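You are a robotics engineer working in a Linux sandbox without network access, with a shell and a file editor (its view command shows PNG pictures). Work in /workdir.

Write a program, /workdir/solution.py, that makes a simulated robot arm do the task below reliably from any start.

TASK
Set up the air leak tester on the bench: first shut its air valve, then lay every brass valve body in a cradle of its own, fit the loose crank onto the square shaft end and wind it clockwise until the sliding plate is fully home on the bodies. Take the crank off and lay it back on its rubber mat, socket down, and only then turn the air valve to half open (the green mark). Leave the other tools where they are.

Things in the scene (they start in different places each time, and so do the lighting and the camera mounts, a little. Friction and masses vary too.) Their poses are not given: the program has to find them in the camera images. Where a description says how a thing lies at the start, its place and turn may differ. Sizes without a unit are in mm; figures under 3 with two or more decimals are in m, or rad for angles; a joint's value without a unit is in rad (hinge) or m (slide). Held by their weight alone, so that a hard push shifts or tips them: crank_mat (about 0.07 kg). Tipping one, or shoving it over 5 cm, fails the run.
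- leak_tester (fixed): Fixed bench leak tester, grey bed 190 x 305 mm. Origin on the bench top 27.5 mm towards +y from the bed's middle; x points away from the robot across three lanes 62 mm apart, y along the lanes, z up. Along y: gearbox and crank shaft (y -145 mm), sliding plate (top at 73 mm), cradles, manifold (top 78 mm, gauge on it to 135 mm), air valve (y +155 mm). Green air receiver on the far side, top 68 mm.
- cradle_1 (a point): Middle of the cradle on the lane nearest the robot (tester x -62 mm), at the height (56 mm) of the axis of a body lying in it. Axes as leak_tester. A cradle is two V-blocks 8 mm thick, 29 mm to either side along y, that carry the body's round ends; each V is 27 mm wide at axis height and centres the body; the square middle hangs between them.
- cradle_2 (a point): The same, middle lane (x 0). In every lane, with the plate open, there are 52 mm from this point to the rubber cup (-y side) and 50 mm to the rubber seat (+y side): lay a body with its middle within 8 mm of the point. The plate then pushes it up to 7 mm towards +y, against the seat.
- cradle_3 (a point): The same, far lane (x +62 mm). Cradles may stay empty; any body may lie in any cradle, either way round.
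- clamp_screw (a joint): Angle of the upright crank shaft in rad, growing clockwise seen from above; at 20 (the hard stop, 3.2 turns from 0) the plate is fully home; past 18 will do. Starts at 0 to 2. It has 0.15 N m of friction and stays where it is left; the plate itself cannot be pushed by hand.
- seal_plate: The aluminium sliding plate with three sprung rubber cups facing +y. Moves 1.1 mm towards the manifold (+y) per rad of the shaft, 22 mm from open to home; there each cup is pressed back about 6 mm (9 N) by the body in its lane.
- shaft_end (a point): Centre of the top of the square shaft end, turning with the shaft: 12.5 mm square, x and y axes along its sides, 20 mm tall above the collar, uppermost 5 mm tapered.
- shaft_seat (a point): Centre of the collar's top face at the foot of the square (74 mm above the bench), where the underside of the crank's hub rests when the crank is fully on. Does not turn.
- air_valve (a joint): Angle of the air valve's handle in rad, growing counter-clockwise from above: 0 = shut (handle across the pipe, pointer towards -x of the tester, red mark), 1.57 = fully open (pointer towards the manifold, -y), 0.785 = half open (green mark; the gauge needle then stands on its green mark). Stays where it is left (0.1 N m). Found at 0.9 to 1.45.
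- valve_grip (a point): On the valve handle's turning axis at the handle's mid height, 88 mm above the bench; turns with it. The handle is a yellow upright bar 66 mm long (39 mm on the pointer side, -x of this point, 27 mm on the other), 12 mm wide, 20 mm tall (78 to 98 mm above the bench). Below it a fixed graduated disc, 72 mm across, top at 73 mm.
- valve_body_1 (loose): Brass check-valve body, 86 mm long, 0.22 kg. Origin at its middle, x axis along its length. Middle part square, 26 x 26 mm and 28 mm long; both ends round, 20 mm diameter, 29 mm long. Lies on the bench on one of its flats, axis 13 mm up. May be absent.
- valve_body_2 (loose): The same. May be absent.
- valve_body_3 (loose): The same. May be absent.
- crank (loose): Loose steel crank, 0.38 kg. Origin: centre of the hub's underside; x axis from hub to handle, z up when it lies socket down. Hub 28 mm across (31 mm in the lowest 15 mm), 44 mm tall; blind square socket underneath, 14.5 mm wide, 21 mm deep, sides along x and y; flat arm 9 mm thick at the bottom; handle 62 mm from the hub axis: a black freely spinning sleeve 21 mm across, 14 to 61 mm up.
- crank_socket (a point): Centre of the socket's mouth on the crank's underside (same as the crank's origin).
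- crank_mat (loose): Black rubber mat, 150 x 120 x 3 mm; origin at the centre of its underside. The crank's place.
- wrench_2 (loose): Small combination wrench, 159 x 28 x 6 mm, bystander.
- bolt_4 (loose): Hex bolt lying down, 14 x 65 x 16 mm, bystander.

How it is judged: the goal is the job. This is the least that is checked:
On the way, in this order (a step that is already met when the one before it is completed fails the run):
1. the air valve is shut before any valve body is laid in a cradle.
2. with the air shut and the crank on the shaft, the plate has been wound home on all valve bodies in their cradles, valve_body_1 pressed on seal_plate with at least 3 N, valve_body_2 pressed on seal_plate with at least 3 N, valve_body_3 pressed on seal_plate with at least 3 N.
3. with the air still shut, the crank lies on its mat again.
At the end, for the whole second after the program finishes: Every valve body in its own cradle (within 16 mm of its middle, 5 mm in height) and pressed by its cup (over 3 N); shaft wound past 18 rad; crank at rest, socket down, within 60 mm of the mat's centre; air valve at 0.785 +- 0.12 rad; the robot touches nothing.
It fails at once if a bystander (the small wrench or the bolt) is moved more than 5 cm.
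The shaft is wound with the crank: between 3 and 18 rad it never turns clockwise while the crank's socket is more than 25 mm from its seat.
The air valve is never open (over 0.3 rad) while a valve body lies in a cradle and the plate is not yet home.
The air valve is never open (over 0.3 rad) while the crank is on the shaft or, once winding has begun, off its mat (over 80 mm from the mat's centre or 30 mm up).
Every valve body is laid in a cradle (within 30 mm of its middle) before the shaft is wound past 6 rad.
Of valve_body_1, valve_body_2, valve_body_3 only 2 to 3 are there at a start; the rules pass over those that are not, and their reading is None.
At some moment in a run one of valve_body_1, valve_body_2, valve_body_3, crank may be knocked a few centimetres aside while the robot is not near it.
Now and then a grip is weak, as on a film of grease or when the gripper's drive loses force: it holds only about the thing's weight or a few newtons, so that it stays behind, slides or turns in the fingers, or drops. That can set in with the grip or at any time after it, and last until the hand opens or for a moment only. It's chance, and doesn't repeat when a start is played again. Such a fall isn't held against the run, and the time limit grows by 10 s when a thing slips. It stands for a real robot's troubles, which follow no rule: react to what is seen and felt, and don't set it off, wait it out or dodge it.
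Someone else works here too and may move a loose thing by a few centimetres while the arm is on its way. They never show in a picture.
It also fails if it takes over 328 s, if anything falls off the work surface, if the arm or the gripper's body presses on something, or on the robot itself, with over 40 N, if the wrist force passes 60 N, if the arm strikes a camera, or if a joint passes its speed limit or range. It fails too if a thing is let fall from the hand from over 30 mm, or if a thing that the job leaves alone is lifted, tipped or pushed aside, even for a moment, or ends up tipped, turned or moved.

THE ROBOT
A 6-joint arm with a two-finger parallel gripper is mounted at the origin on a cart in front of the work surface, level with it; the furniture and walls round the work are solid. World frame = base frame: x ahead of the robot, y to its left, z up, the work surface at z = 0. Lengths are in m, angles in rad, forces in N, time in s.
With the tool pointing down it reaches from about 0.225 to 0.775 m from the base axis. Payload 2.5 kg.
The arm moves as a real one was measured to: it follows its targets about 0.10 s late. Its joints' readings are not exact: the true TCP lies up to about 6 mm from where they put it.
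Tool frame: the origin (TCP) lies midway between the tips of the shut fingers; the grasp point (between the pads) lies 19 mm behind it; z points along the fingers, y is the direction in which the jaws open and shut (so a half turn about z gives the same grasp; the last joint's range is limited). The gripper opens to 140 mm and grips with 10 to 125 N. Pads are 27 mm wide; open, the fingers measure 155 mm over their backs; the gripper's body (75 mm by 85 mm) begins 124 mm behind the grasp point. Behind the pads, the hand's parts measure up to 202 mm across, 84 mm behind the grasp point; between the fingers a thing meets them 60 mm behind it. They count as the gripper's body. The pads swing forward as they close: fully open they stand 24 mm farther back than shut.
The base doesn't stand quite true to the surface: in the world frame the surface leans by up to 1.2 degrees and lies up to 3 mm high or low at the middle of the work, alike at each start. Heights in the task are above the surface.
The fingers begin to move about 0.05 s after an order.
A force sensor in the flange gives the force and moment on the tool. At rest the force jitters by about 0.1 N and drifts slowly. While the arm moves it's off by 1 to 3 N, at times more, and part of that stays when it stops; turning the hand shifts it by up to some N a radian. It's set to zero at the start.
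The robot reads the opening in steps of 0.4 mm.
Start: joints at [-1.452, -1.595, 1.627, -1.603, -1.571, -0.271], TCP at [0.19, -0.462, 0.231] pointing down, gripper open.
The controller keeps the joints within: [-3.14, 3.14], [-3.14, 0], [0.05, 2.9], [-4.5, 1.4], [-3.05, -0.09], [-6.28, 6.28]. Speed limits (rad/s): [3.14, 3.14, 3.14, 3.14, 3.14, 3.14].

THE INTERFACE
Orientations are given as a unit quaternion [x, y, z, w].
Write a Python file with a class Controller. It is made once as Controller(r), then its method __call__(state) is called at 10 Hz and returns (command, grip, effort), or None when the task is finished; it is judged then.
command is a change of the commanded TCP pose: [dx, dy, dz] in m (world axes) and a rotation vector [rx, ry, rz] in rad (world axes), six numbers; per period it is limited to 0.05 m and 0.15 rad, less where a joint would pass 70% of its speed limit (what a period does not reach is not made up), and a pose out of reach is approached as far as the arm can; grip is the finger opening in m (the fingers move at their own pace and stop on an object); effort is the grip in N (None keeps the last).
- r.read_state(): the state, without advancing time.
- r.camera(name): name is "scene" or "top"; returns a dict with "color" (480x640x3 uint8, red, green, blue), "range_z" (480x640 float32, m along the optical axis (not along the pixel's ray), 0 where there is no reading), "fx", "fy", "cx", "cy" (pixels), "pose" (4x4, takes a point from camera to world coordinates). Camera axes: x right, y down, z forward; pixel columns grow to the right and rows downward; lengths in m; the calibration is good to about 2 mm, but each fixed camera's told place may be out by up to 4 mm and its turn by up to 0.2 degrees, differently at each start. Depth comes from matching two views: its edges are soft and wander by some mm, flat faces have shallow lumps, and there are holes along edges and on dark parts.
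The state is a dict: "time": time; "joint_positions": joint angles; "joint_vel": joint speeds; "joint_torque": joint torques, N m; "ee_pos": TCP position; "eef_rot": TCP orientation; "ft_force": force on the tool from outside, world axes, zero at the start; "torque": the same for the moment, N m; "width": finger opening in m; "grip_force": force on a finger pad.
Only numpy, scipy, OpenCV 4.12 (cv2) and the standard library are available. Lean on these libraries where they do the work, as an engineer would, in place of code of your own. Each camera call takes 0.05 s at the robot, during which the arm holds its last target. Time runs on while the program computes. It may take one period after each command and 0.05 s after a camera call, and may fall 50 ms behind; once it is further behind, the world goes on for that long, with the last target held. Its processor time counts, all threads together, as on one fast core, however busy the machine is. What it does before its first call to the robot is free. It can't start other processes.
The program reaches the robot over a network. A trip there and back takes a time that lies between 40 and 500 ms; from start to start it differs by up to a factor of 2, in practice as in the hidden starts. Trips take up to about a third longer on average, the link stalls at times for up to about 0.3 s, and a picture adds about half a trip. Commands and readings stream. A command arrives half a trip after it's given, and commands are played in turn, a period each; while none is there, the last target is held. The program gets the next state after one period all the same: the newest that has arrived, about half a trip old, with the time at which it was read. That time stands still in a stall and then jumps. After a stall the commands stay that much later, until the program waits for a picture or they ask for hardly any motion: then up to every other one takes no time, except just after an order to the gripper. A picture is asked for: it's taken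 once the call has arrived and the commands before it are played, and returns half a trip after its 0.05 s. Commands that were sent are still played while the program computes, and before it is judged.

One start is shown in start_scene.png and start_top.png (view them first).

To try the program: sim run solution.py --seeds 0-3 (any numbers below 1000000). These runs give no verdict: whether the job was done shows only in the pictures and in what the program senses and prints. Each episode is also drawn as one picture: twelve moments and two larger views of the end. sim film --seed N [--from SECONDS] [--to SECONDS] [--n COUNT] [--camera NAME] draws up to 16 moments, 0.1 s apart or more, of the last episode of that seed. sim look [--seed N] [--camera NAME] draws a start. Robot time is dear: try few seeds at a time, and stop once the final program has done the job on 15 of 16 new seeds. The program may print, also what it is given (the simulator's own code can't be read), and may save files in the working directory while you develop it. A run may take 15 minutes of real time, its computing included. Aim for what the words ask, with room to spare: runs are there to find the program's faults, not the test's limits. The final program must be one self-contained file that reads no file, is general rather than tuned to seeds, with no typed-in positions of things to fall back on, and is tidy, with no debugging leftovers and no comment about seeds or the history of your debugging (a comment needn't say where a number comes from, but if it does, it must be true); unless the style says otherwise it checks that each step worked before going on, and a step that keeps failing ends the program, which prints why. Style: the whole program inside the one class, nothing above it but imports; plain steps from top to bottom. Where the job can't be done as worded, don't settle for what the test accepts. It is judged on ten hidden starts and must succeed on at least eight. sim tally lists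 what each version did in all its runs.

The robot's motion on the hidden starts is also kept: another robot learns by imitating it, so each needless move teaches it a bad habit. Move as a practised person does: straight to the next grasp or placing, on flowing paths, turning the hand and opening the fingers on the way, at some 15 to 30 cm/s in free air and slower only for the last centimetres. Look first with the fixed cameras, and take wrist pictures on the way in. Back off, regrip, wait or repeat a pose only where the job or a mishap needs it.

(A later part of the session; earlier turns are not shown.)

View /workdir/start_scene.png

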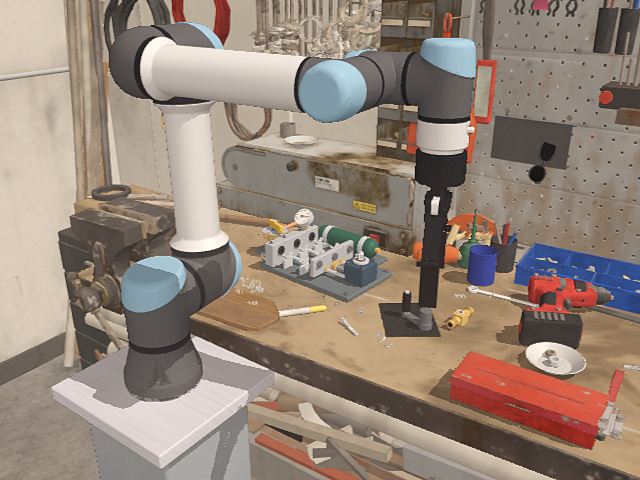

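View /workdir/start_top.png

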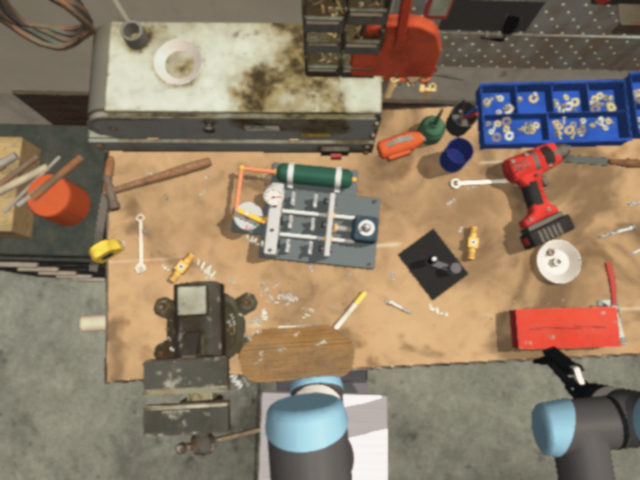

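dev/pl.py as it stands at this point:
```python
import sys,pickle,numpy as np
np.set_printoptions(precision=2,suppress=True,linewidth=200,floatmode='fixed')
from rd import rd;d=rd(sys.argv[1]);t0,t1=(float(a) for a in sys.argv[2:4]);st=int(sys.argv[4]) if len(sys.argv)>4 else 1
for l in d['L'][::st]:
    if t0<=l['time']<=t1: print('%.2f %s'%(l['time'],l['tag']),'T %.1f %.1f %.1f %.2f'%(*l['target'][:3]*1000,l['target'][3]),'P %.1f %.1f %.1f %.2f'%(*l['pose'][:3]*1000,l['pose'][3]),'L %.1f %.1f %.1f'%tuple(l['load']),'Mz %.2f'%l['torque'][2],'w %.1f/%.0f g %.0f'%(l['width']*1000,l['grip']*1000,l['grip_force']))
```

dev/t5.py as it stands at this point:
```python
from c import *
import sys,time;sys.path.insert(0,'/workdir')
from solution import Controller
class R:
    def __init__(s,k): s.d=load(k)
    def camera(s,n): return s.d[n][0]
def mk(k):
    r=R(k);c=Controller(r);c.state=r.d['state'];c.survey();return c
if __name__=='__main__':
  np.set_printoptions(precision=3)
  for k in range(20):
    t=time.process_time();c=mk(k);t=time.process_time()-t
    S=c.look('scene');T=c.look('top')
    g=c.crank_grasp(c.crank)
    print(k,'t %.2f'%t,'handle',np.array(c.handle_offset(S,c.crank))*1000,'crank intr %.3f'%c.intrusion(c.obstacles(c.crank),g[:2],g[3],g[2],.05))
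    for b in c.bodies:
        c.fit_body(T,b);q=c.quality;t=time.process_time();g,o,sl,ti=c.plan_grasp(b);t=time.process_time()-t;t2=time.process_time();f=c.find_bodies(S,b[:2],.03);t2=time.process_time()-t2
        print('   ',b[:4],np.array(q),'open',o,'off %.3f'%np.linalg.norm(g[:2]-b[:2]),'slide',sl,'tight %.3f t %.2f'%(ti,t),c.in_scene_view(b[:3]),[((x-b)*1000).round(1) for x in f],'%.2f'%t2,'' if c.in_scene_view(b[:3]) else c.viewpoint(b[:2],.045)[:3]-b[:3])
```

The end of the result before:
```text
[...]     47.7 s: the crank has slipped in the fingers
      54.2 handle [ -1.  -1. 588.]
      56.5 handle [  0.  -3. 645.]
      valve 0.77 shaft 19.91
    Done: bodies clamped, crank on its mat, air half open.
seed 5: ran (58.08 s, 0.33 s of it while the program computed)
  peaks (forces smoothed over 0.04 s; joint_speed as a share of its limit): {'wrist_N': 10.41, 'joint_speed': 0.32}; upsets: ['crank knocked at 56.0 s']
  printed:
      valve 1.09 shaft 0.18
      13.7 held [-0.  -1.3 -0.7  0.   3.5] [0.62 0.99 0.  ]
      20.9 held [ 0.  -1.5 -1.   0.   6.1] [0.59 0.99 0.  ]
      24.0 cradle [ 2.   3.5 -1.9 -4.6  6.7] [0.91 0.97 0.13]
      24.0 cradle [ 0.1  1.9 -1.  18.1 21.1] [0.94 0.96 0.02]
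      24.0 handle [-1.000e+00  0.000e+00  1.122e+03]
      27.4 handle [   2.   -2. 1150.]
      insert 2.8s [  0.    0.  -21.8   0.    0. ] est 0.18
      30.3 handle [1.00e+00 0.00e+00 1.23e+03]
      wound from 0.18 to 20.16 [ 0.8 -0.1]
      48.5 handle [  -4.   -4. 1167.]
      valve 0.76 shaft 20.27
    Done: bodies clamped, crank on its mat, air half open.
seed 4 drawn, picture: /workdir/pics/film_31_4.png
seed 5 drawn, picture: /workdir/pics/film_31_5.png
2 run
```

View /workdir/pics/film_31_5.png

```bash
cd /workdir; python3 dev/pl.py 4 24 48 | awk 'NR%2==0 || ($1>39.5&&$1<44.5)'; OMP_NUM_THREADS=1 python3 dev/t5.py | sed -n 4,8p
```

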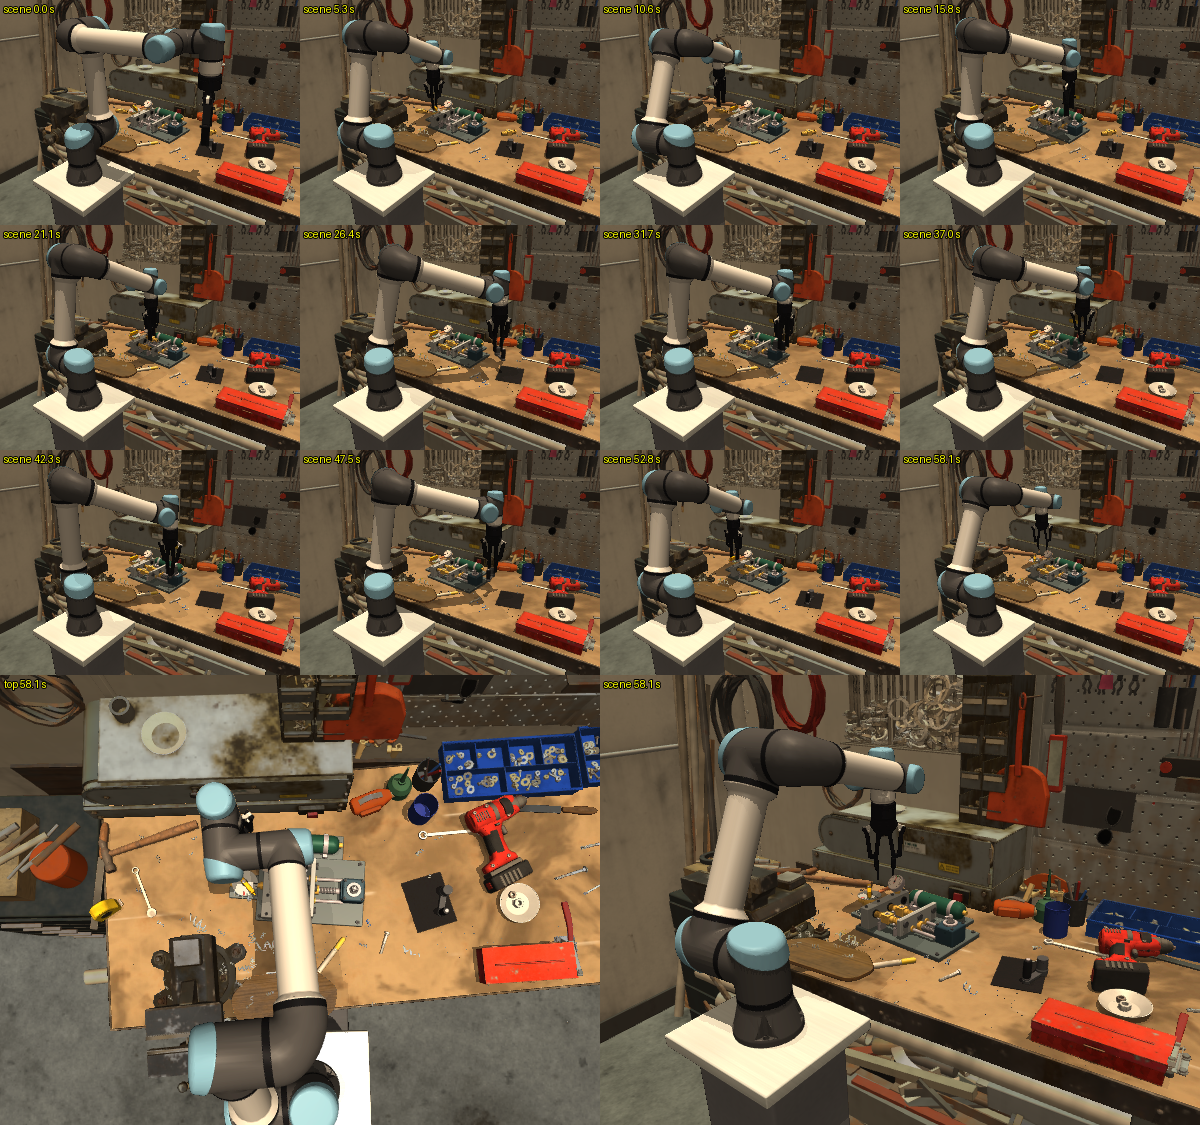

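```text
24.30 reach_crank/travel/move T 467.5 -265.3 108.4 -1.38 P 467.5 -265.3 124.0 -1.38 L 0.1 -0.1 2.3 Mz -0.02 w 49.9/50 g 0
24.50 reach_crank/travel/move T 467.5 -265.3 69.3 -1.38 P 467.7 -265.5 116.8 -1.38 L 0.1 -0.1 2.9 Mz 0.01 w 49.9/50 g 0
24.70 reach_crank/travel/move T 467.5 -265.3 42.1 -1.38 P 467.8 -265.6 85.8 -1.38 L 0.1 -0.2 2.6 Mz -0.00 w 49.9/50 g 0
24.89 reach_crank/travel/move T 467.5 -265.3 27.2 -1.38 P 467.5 -265.3 52.9 -1.38 L 0.1 -0.1 2.1 Mz -0.01 w 49.9/50 g 0
25.10 pick_crank/close T 467.5 -265.3 24.0 -1.38 P 467.5 -265.3 33.1 -1.38 L 0.1 -0.1 2.4 Mz 0.01 w 49.9/0 g 0
25.30 pick_crank/close T 467.5 -265.3 24.0 -1.38 P 467.4 -265.2 24.4 -1.38 L 0.0 -0.2 1.9 Mz 0.00 w 40.1/0 g 0
25.50 carry_crank/travel/move T 467.7 -265.0 28.8 -1.38 P 467.8 -265.3 24.3 -1.38 L 0.5 1.7 7.0 Mz -0.05 w 26.1/0 g 31
25.70 carry_crank/travel/move T 473.0 -257.7 56.7 -1.38 P 467.5 -264.9 25.1 -1.38 L -0.1 -0.3 -2.9 Mz -0.02 w 26.1/0 g 30
25.90 carry_crank/travel/move T 495.5 -226.5 92.7 -1.37 P 469.2 -262.1 42.2 -1.38 L -0.2 -0.6 -2.9 Mz -0.01 w 26.1/0 g 30
26.10 carry_crank/travel/move T 521.5 -190.4 125.4 -1.36 P 484.9 -241.2 76.1 -1.37 L -0.1 -0.6 -1.9 Mz -0.01 w 26.1/0 g 30
26.29 carry_crank/travel/move T 548.5 -152.9 133.9 -1.35 P 508.6 -208.6 109.8 -1.36 L 0.1 -0.5 -2.7 Mz 0.01 w 26.1/0 g 30
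26.50 carry_crank/travel/move T 564.1 -131.3 131.2 -1.34 P 537.6 -168.6 132.0 -1.35 L 0.3 -0.1 -0.6 Mz 0.01 w 26.1/0 g 30
26.70 carry_crank/travel/move T 570.2 -122.8 121.1 -1.34 P 557.8 -139.8 132.6 -1.34 L 0.3 0.0 -1.5 Mz -0.01 w 26.1/0 g 30
26.90 fit_crank/carry_crank/settle T 571.1 -121.6 118.0 -1.34 P 567.9 -125.6 125.4 -1.34 L 0.3 -0.1 -1.3 Mz -0.01 w 26.1/0 g 30
27.10 fit_crank/push_home/push_home T 571.1 -121.6 116.3 -1.34 P 570.6 -121.6 117.9 -1.34 L -0.0 0.0 0.0 Mz -0.01 w 26.1/0 g 30
27.50 fit_crank/push_home/push_home T 571.1 -121.6 115.5 -1.34 P 570.9 -121.5 117.1 -1.34 L -0.0 -0.2 0.8 Mz 0.00 w 26.1/0 g 30
27.69 fit_crank/push_home/push_home T 571.1 -121.6 113.9 -1.34 P 570.8 -121.5 115.5 -1.34 L -0.0 -0.2 0.5 Mz -0.01 w 26.1/0 g 30
27.90 fit_crank/push_home/push_home T 571.1 -121.6 112.3 -1.34 P 570.8 -121.5 113.9 -1.34 L -0.1 -0.1 0.5 Mz 0.01 w 26.1/0 g 30
28.10 fit_crank/push_home/push_home T 571.1 -121.6 111.1 -1.34 P 570.8 -121.5 112.7 -1.34 L -0.0 -0.1 0.4 Mz -0.00 w 26.1/0 g 30
28.29 fit_crank/push_home/push_home T 571.1 -121.6 109.7 -1.34 P 570.8 -121.5 111.3 -1.34 L 0.0 -0.2 0.1 Mz -0.01 w 26.1/0 g 30
28.50 fit_crank/push_home/push_home T 571.1 -121.6 108.3 -1.34 P 570.9 -121.5 109.9 -1.34 L 0.5 -0.1 0.2 Mz -0.01 w 26.1/0 g 30
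28.70 fit_crank/push_home/push_home T 571.1 -121.6 106.9 -1.34 P 570.9 -121.5 108.5 -1.34 L 0.6 -0.0 0.7 Mz -0.00 w 26.1/0 g 30
28.90 fit_crank/push_home/push_home T 571.1 -121.6 105.6 -1.34 P 570.9 -121.5 107.2 -1.34 L 0.7 -0.0 0.3 Mz -0.01 w 26.1/0 g 30
29.10 fit_crank/push_home/push_home T 571.1 -121.6 103.2 -1.34 P 570.9 -121.5 105.8 -1.34 L 0.7 0.1 0.6 Mz -0.02 w 26.1/0 g 30
29.30 fit_crank/push_home/push_home T 571.1 -121.6 98.5 -1.34 P 570.9 -121.5 104.2 -1.34 L 0.5 -0.0 0.5 Mz -0.02 w 26.1/0 g 30
29.49 fit_crank/push_home/push_home T 571.1 -121.6 96.2 -1.34 P 570.9 -121.5 100.5 -1.34 L 0.7 0.0 -0.0 Mz -0.01 w 26.1/0 g 30
29.70 fit_crank/push_home/push_home T 571.0 -121.5 96.2 -1.34 P 570.9 -121.5 96.5 -1.34 L 0.9 0.1 0.2 Mz 0.00 w 26.1/0 g 30
30.09 fit_crank/release T 571.0 -121.5 96.2 -1.34 P 570.9 -121.4 95.9 -1.34 L 1.3 -0.0 -0.1 Mz -0.02 w 26.1/44 g 30
30.28 wind/reach_crank/move T 568.1 -109.5 96.0 -1.34 P 571.0 -121.5 96.2 -1.34 L -0.1 0.0 4.3 Mz -0.01 w 43.8/44 g 0
30.49 wind/reach_crank/move T 562.2 -84.5 95.5 -1.34 P 569.7 -116.5 96.0 -1.34 L -0.1 -0.2 4.2 Mz -0.01 w 43.8/44 g 0
30.69 wind/reach_crank/move T 558.4 -68.8 95.2 -1.34 P 564.7 -95.1 95.6 -1.34 L -0.0 0.0 3.8 Mz -0.01 w 43.8/44 g 0
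30.88 wind/reach_crank/move T 556.6 -61.2 95.0 -1.34 P 560.2 -75.8 95.3 -1.34 L -0.0 0.1 4.4 Mz -0.01 w 43.8/44 g 0
31.09 wind/wind/settle T 556.6 -61.2 95.0 -1.34 P 557.3 -63.7 95.1 -1.34 L -0.0 0.1 3.9 Mz -0.00 w 43.8/44 g 0
31.29 wind/wind/close T 556.6 -61.2 95.0 -1.34 P 556.6 -61.2 95.0 -1.34 L 0.1 -0.1 0.2 Mz -0.01 w 43.8/0 g 0
31.48 wind/wind/close T 556.6 -61.2 95.0 -1.34 P 556.7 -61.2 95.0 -1.34 L -0.2 -0.0 0.9 Mz -0.00 w 19.3/0 g 19
31.69 wind/wind T 565.8 -59.7 95.0 -1.34 P 556.7 -61.2 95.1 -1.34 L -0.1 -0.0 0.7 Mz 0.00 w 19.3/0 g 19
31.89 wind/wind T 587.3 -61.6 95.0 -1.34 P 560.8 -60.4 95.0 -1.34 L -1.1 1.0 0.6 Mz -0.00 w 19.3/0 g 20
32.08 wind/wind T 613.2 -75.5 95.0 -1.34 P 575.8 -59.2 95.1 -1.34 L -3.2 6.7 3.0 Mz -0.01 w 19.3/0 g 20
32.29 wind/wind T 629.8 -99.6 95.0 -1.35 P 602.3 -67.3 95.1 -1.34 L -0.0 7.2 1.7 Mz -0.02 w 19.3/0 g 20
32.49 wind/wind T 633.3 -128.8 95.0 -1.35 P 623.6 -87.2 95.1 -1.35 L 2.4 5.6 0.8 Mz -0.01 w 19.3/0 g 20
32.69 wind/wind T 622.9 -156.4 95.0 -1.36 P 633.5 -114.9 95.3 -1.35 L 5.3 3.9 0.7 Mz -0.02 w 19.3/0 g 19
32.89 wind/wind T 600.9 -176.2 95.0 -1.36 P 629.3 -144.3 95.3 -1.35 L 6.5 1.1 -0.1 Mz 0.00 w 19.3/0 g 19
33.09 wind/wind T 572.1 -183.4 95.0 -1.36 P 612.0 -168.3 95.2 -1.36 L 4.9 -0.4 -0.1 Mz -0.00 w 19.3/0 g 19
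33.29 wind/wind T 543.2 -176.3 95.0 -1.37 P 585.6 -181.4 95.2 -1.36 L 3.7 -0.8 0.2 Mz -0.01 w 19.3/0 g 19
33.49 wind/wind T 520.8 -156.6 95.0 -1.37 P 556.2 -180.7 95.2 -1.37 L 3.1 -1.7 -1.6 Mz 0.02 w 19.3/0 g 19
33.68 wind/wind T 510.1 -128.8 95.0 -1.38 P 531.2 -167.3 95.2 -1.37 L 1.7 -3.3 -0.5 Mz 0.02 w 19.3/0 g 19
33.84 wind/wind T 513.3 -99.2 95.0 -1.38 P 516.8 -148.9 95.1 -1.37 L -0.2 -3.9 -1.5 Mz 0.01 w 19.3/0 g 19
34.09 wind/wind T 530.0 -74.4 95.0 -1.38 P 509.9 -116.4 95.1 -1.38 L -0.3 -2.2 -2.0 Mz 0.01 w 19.3/0 g 19
34.28 wind/wind T 556.0 -60.0 95.0 -1.39 P 512.5 -102.6 95.0 -1.38 L -6.1 -2.2 3.3 Mz -0.02 w 19.3/0 g 20
34.49 wind/wind T 585.6 -59.1 95.0 -1.39 P 528.3 -76.4 95.0 -1.38 L -6.5 1.2 3.3 Mz -0.02 w 19.3/0 g 20
34.68 wind/wind T 612.4 -72.3 95.0 -1.39 P 552.6 -61.6 95.0 -1.39 L -4.1 0.6 1.4 Mz -0.02 w 19.3/0 g 20
34.88 wind/wind T 630.1 -96.7 95.0 -1.40 P 581.9 -59.3 95.0 -1.39 L -3.9 -0.7 1.2 Mz -0.02 w 19.3/0 g 20
35.09 wind/wind T 634.3 -126.5 95.0 -1.40 P 609.9 -71.6 95.0 -1.39 L -4.7 0.1 2.8 Mz -0.02 w 19.3/0 g 20
35.29 wind/wind T 624.4 -154.9 95.0 -1.41 P 628.3 -94.6 95.0 -1.40 L -2.8 2.6 2.7 Mz -0.01 w 19.3/0 g 20
35.49 wind/wind T 602.7 -175.6 95.0 -1.41 P 634.1 -123.8 95.1 -1.40 L 1.7 3.4 2.6 Mz -0.02 w 19.3/0 g 20
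35.68 wind/wind T 574.0 -184.0 95.0 -1.41 P 626.1 -151.4 95.1 -1.41 L 4.2 1.6 -0.0 Mz -0.00 w 19.3/0 g 19
35.89 wind/wind T 544.7 -178.1 95.0 -1.42 P 604.6 -173.9 95.1 -1.41 L 3.4 1.0 -0.2 Mz -0.01 w 19.3/0 g 19
36.09 wind/wind T 521.4 -159.1 95.0 -1.42 P 576.4 -182.9 95.0 -1.41 L 3.3 2.0 -0.7 Mz -0.01 w 19.3/0 g 19
36.29 wind/wind T 509.6 -131.3 95.0 -1.43 P 547.3 -177.9 95.1 -1.42 L 4.5 1.8 -1.1 Mz -0.01 w 19.3/0 g 19
36.48 wind/wind T 512.0 -101.2 95.0 -1.43 P 524.6 -161.0 95.1 -1.42 L 5.2 0.1 -2.8 Mz 0.01 w 19.3/0 g 19
36.69 wind/wind T 527.8 -75.7 95.0 -1.43 P 511.0 -133.5 95.1 -1.43 L 2.7 -2.9 -3.1 Mz 0.01 w 19.3/0 g 19
36.89 wind/wind T 553.5 -60.3 95.0 -1.44 P 512.0 -103.9 95.0 -1.43 L -1.9 -3.1 -0.9 Mz 0.01 w 19.3/0 g 19
37.09 wind/wind T 583.3 -58.3 95.0 -1.44 P 526.5 -78.0 95.0 -1.43 L -3.8 -1.4 -0.4 Mz -0.00 w 19.3/0 g 19
37.27 wind/wind T 610.6 -70.5 95.0 -1.44 P 547.9 -63.2 95.0 -1.44 L -3.3 -1.7 0.3 Mz -0.01 w 19.3/0 g 19
37.48 wind/wind T 629.2 -94.1 95.0 -1.45 P 579.4 -58.9 95.0 -1.44 L -4.0 -1.9 1.3 Mz -0.01 w 19.3/0 g 19
37.69 wind/wind T 634.7 -123.7 95.0 -1.45 P 607.0 -69.3 94.9 -1.44 L -5.2 -0.9 1.9 Mz -0.01 w 19.3/0 g 20
37.89 wind/wind T 625.9 -152.4 95.0 -1.46 P 626.7 -91.1 95.0 -1.45 L -4.1 1.9 3.0 Mz -0.02 w 19.3/0 g 20
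38.09 wind/wind T 605.1 -173.9 95.0 -1.46 P 634.2 -119.8 95.1 -1.45 L 0.7 3.4 3.3 Mz -0.02 w 19.3/0 g 20
38.27 wind/wind T 577.0 -183.5 95.0 -1.46 P 628.6 -146.6 95.2 -1.45 L 4.2 1.9 0.6 Mz -0.01 w 19.3/0 g 19
38.49 wind/wind T 547.5 -178.9 95.0 -1.47 P 608.0 -171.5 95.2 -1.46 L 4.1 0.2 -0.1 Mz 0.01 w 19.3/0 g 19
38.69 wind/wind T 523.5 -161.2 95.0 -1.47 P 580.5 -182.4 95.1 -1.46 L 3.4 0.6 -0.9 Mz -0.01 w 19.3/0 g 19
38.89 wind/wind T 510.5 -134.1 95.0 -1.48 P 551.3 -179.4 95.1 -1.47 L 3.9 0.6 -2.9 Mz -0.00 w 19.3/0 g 19
39.09 wind/wind T 511.5 -104.1 95.0 -1.48 P 526.7 -163.2 95.1 -1.47 L 4.1 -0.9 -2.8 Mz 0.00 w 19.3/0 g 19
39.28 wind/wind T 526.1 -78.0 95.0 -1.48 P 512.6 -138.7 95.1 -1.47 L 1.7 -3.2 -3.1 Mz 0.01 w 19.3/0 g 19
39.49 wind/wind T 547.6 -62.8 95.0 -1.48 P 511.2 -108.1 95.0 -1.48 L -3.7 -3.2 0.7 Mz -0.00 w 19.3/0 g 19
39.59 wind/wind T 556.0 -59.7 95.0 -1.48 P 515.9 -93.9 94.9 -1.48 L -5.6 -1.8 1.5 Mz -0.01 w 19.3/0 g 20
39.69 wind/wind T 561.8 -58.4 95.0 -1.48 P 523.9 -81.2 95.0 -1.48 L -5.7 -0.5 2.8 Mz -0.04 w 19.3/0 g 20
39.78 wind/wind T 562.9 -58.1 95.0 -1.48 P 533.4 -71.8 95.0 -1.48 L -4.4 -0.5 0.5 Mz -0.03 w 19.3/0 g 20
39.89 wind/wind T 562.9 -58.1 95.0 -1.48 P 544.7 -64.6 95.0 -1.48 L -3.1 -1.7 0.2 Mz -0.01 w 19.3/0 g 19
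39.99 wind/wind T 563.0 -58.2 95.0 -1.48 P 553.5 -61.1 94.9 -1.48 L -2.6 -3.1 0.6 Mz 0.00 w 19.3/0 g 19
40.09 wind/wind T 563.0 -58.4 95.0 -1.48 P 559.7 -59.4 94.9 -1.48 L -2.4 -4.3 0.4 Mz -0.01 w 19.3/0 g 19
40.17 wind/wind T 564.4 -58.4 95.0 -1.48 P 561.9 -59.0 94.9 -1.48 L -2.6 -4.7 0.7 Mz 0.01 w 19.3/0 g 19
40.19 wind/wind T 564.6 -58.6 95.0 -1.48 P 562.1 -58.9 94.9 -1.48 L -2.6 -4.7 0.6 Mz -0.01 w 19.3/0 g 19
40.39 wind/wind T 565.2 -58.7 95.0 -1.48 P 562.7 -59.0 95.0 -1.48 L -2.8 -3.9 0.8 Mz -0.00 w 19.3/0 g 19
40.49 wind/wind T 565.8 -58.7 95.0 -1.48 P 563.3 -58.9 95.0 -1.48 L -3.1 -3.1 0.9 Mz 0.00 w 19.3/0 g 19
40.59 wind/wind T 566.6 -58.7 95.0 -1.48 P 564.1 -58.9 95.0 -1.48 L -3.1 -2.0 1.8 Mz -0.00 w 19.3/0 g 20
40.69 wind/wind T 567.1 -58.7 95.0 -1.48 P 564.6 -58.9 95.0 -1.48 L -3.3 -1.2 2.2 Mz -0.01 w 19.3/0 g 20
40.79 wind/wind T 567.6 -58.7 95.0 -1.48 P 565.1 -58.8 95.0 -1.48 L -3.4 -0.6 2.4 Mz -0.01 w 19.3/0 g 20
40.89 wind/wind T 568.3 -58.7 95.0 -1.48 P 565.8 -58.8 95.0 -1.48 L -3.3 -0.1 2.2 Mz -0.01 w 19.3/0 g 20
40.99 wind/wind T 569.0 -58.6 95.0 -1.48 P 566.5 -58.8 95.0 -1.48 L -3.4 0.1 2.5 Mz -0.01 w 19.3/0 g 20
41.09 wind/wind T 569.5 -58.6 95.0 -1.48 P 567.0 -58.7 95.0 -1.48 L -3.4 0.3 2.4 Mz -0.02 w 19.3/0 g 20
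41.18 wind/wind T 570.0 -58.5 95.0 -1.48 P 567.5 -58.7 95.0 -1.48 L -3.4 0.2 2.6 Mz -0.01 w 19.3/0 g 20
41.29 wind/wind T 570.8 -58.5 95.0 -1.48 P 568.3 -58.6 95.0 -1.48 L -3.4 0.2 2.5 Mz -0.01 w 19.3/0 g 20
41.39 wind/wind T 571.4 -58.5 95.0 -1.48 P 568.9 -58.6 95.0 -1.48 L -3.4 0.1 2.4 Mz -0.02 w 19.3/0 g 20
41.49 wind/wind T 571.9 -58.4 95.0 -1.48 P 569.4 -58.6 95.0 -1.48 L -3.4 0.0 2.0 Mz -0.01 w 19.3/0 g 20
41.59 wind/wind T 572.5 -58.4 95.0 -1.48 P 570.0 -58.5 95.0 -1.48 L -3.4 -0.1 2.3 Mz -0.02 w 19.3/0 g 20
41.69 wind/wind T 573.2 -58.5 95.0 -1.48 P 570.7 -58.5 95.0 -1.48 L -3.7 -0.1 2.3 Mz -0.01 w 19.3/0 g 20
41.79 wind/wind T 573.7 -58.5 95.0 -1.48 P 571.2 -58.5 95.0 -1.48 L -4.7 -0.1 2.8 Mz -0.03 w 19.3/0 g 20
41.89 wind/wind T 574.2 -58.5 95.0 -1.48 P 571.7 -58.5 95.0 -1.48 L -5.4 -0.0 3.5 Mz -0.01 w 19.3/0 g 20
41.98 wind/wind T 574.7 -58.5 95.0 -1.48 P 572.2 -58.5 94.9 -1.48 L -6.0 0.1 3.7 Mz -0.02 w 19.3/0 g 20
42.08 wind/wind T 575.2 -58.5 95.0 -1.48 P 572.7 -58.5 94.9 -1.48 L -6.5 0.2 3.8 Mz -0.03 w 19.3/0 g 20
42.18 wind/wind T 575.7 -58.5 95.0 -1.48 P 573.2 -58.5 94.9 -1.48 L -7.1 0.3 4.1 Mz -0.03 w 19.3/0 g 20
42.29 wind/wind T 576.2 -58.6 95.0 -1.48 P 573.6 -58.5 94.9 -1.48 L -7.6 0.3 4.4 Mz -0.03 w 19.3/0 g 20
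42.39 wind/wind T 576.6 -58.6 95.0 -1.48 P 574.1 -58.5 94.9 -1.48 L -8.1 0.4 4.6 Mz -0.04 w 19.3/0 g 20
42.49 wind/wind T 577.0 -58.6 95.0 -1.48 P 574.5 -58.5 94.9 -1.48 L -8.6 0.5 4.7 Mz -0.02 w 19.3/0 g 20
42.59 wind/wind T 577.5 -58.7 95.0 -1.48 P 575.0 -58.5 94.8 -1.48 L -9.0 0.6 5.1 Mz -0.03 w 19.3/0 g 20
42.69 wind/wind T 577.9 -58.7 95.0 -1.48 P 575.4 -58.5 94.8 -1.48 L -9.5 0.7 5.6 Mz -0.02 w 19.3/0 g 20
42.79 wind/wind T 578.3 -58.7 95.0 -1.48 P 575.8 -58.5 94.8 -1.48 L -9.9 0.7 5.4 Mz -0.02 w 19.3/0 g 20
42.89 wind/wind T 578.7 -58.8 95.0 -1.48 P 576.2 -58.6 94.8 -1.48 L -10.1 0.8 5.6 Mz -0.04 w 19.3/0 g 20
42.99 wind/wind/move T 576.4 -58.7 95.0 -1.48 P 576.6 -58.6 94.8 -1.48 L -10.5 0.8 5.4 Mz -0.03 w 19.3/0 g 20
43.08 wind/wind/move T 572.3 -58.5 95.0 -1.48 P 576.9 -58.6 94.8 -1.48 L -11.0 0.9 5.7 Mz -0.03 w 19.3/0 g 20
43.19 wind/wind/move T 570.7 -58.4 95.0 -1.48 P 577.3 -58.6 94.8 -1.48 L -11.1 1.0 5.5 Mz -0.05 w 19.3/0 g 20
43.29 wind/wind/release T 570.7 -58.4 95.0 -1.48 P 576.8 -58.7 94.8 -1.48 L -6.6 0.3 3.2 Mz -0.04 w 19.3/50 g 20
43.38 wind/wind/release T 570.7 -58.4 95.0 -1.48 P 574.7 -58.6 94.9 -1.48 L -2.9 -0.1 1.6 Mz -0.00 w 19.3/50 g 20
43.49 pick_crank/reach_crank/move T 570.8 -61.8 95.0 -1.48 P 571.7 -58.6 95.0 -1.48 L -1.9 -0.8 0.7 Mz -0.02 w 19.3/50 g 19
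43.59 pick_crank/reach_crank/move T 570.9 -70.8 95.0 -1.49 P 570.8 -58.4 95.0 -1.48 L 0.0 0.0 0.3 Mz -0.02 w 35.5/50 g 0
43.69 pick_crank/reach_crank/move T 571.2 -84.8 95.0 -1.51 P 570.7 -58.4 95.0 -1.48 L 0.1 0.0 0.2 Mz -0.02 w 49.9/50 g 0
43.79 pick_crank/reach_crank/move T 571.4 -97.0 95.0 -1.52 P 570.7 -59.9 95.0 -1.48 L 0.1 0.1 -0.5 Mz -0.01 w 49.9/50 g 0
43.89 pick_crank/reach_crank/move T 571.6 -106.3 95.0 -1.54 P 570.9 -65.5 95.0 -1.49 L 0.0 0.2 -0.7 Mz -0.01 w 49.9/50 g 0
43.99 pick_crank/reach_crank/move T 571.7 -113.3 95.0 -1.54 P 571.1 -76.2 95.0 -1.50 L 0.0 0.2 -0.2 Mz -0.01 w 49.9/50 g 0
44.08 pick_crank/reach_crank/move T 571.8 -118.6 95.0 -1.55 P 571.3 -88.0 95.0 -1.51 L 0.0 0.0 -0.5 Mz -0.00 w 49.9/50 g 0
44.19 pick_crank/reach_crank/move T 571.9 -121.2 95.0 -1.55 P 571.5 -100.1 95.0 -1.53 L 0.1 -0.1 0.8 Mz -0.03 w 49.9/50 g 0
44.29 pick_crank/settle T 571.9 -121.2 95.0 -1.55 P 571.6 -108.6 95.0 -1.54 L -0.0 -0.0 -0.4 Mz -0.01 w 49.9/50 g 0
44.39 pick_crank/settle T 571.9 -121.2 95.0 -1.55 P 571.8 -115.1 95.0 -1.55 L 0.0 -0.0 -0.3 Mz -0.01 w 49.9/50 g 0
44.49 pick_crank/settle T 571.9 -121.2 95.0 -1.55 P 571.8 -119.4 95.0 -1.55 L 0.0 -0.1 0.1 Mz -0.02 w 49.9/50 g 0
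44.68 pick_crank/close T 571.9 -121.2 95.0 -1.55 P 571.9 -121.2 95.0 -1.55 L -0.0 0.1 -0.2 Mz -0.01 w 49.9/0 g 0
44.89 pick_crank/close T 571.9 -121.2 95.0 -1.55 P 571.9 -121.2 95.0 -1.55 L 0.0 0.1 -0.2 Mz -0.01 w 34.0/0 g 0
45.09 pick_crank T 571.9 -121.2 95.7 -1.55 P 572.0 -121.3 95.2 -1.55 L 0.3 -0.1 1.5 Mz -0.01 w 26.1/0 g 30
45.29 pick_crank T 571.9 -121.2 101.0 -1.55 P 572.0 -121.3 95.2 -1.55 L 0.3 -0.0 1.5 Mz -0.02 w 26.1/0 g 30
45.49 pick_crank T 571.9 -121.1 109.1 -1.55 P 571.8 -121.0 96.3 -1.55 L 1.9 0.2 -5.7 Mz 0.01 w 26.1/0 g 29
45.69 pick_crank T 571.9 -121.0 116.2 -1.55 P 571.8 -121.0 102.1 -1.55 L 1.7 0.1 -5.4 Mz 0.00 w 26.1/0 g 29
45.89 pick_crank T 571.8 -120.9 119.0 -1.55 P 571.8 -120.9 110.1 -1.55 L 1.2 0.0 -5.4 Mz -0.01 w 26.1/0 g 29
46.09 carry_crank/travel/move T 566.0 -128.1 129.9 -1.55 P 571.6 -120.9 116.4 -1.55 L 0.0 -0.1 -5.6 Mz -0.00 w 26.1/0 g 29
46.28 carry_crank/travel/move T 541.4 -158.2 133.9 -1.55 P 571.0 -121.4 119.8 -1.55 L 0.1 -0.0 -5.7 Mz -0.00 w 26.1/0 g 29
46.49 carry_crank/travel/move T 509.9 -196.8 119.2 -1.55 P 561.7 -133.0 130.5 -1.55 L 0.3 0.3 -4.5 Mz -0.02 w 26.1/0 g 29
46.68 carry_crank/travel/move T 483.4 -229.2 90.3 -1.54 P 536.6 -164.2 132.4 -1.55 L 0.2 0.1 -4.5 Mz -0.02 w 26.1/0 g 29
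46.89 carry_crank/travel/move T 466.7 -249.6 71.3 -1.54 P 505.2 -202.9 113.2 -1.55 L 0.1 -0.1 -4.2 Mz -0.01 w 26.1/0 g 29
47.09 carry_crank/travel/move T 458.4 -259.8 58.5 -1.54 P 480.0 -233.0 86.3 -1.54 L -0.1 -0.2 -5.1 Mz -0.01 w 26.1/0 g 29
47.29 carry_crank/travel/move T 455.0 -264.0 51.0 -1.54 P 464.9 -251.5 68.5 -1.54 L -0.0 -0.2 -4.8 Mz -0.01 w 26.1/0 g 29
47.49 lay_crank/carry_crank/settle T 455.0 -264.0 51.0 -1.54 P 457.4 -260.5 56.4 -1.54 L 0.0 -0.1 -5.6 Mz -0.01 w 26.1/0 g 29
47.69 free_hand/travel/move T 455.0 -264.0 49.9 -1.54 P 454.8 -263.6 50.8 -1.54 L 0.0 0.0 0.0 Mz -0.01 w 26.1/0 g 29
1 t 0.43 handle [ -1.    -1.   938.48] crank intr -0.021
    [ 0.618 -0.225  0.013  1.706] [1.    0.985 0.   ] open 0.1 off 0.000 slide [0. 0.] tight -0.006 t 0.00 True [] 0.04 
    [0.481 0.365 0.013 2.175] [0.852 0.945 0.   ] open 0.046 off 0.005 slide [0. 0.] tight 0.008 t 0.00 False [] 0.00 [-0.073 -0.197  0.091]
    [0.62  0.278 0.013 1.966] [0.743 0.941 0.026] open 0.1 off 0.000 slide [0. 0.] tight 0.046 t 0.25 False [] 0.00 [-0.126 -0.179  0.091]
2 t 0.44 handle [ -1.      0.    901.221] crank intr -0.021
```

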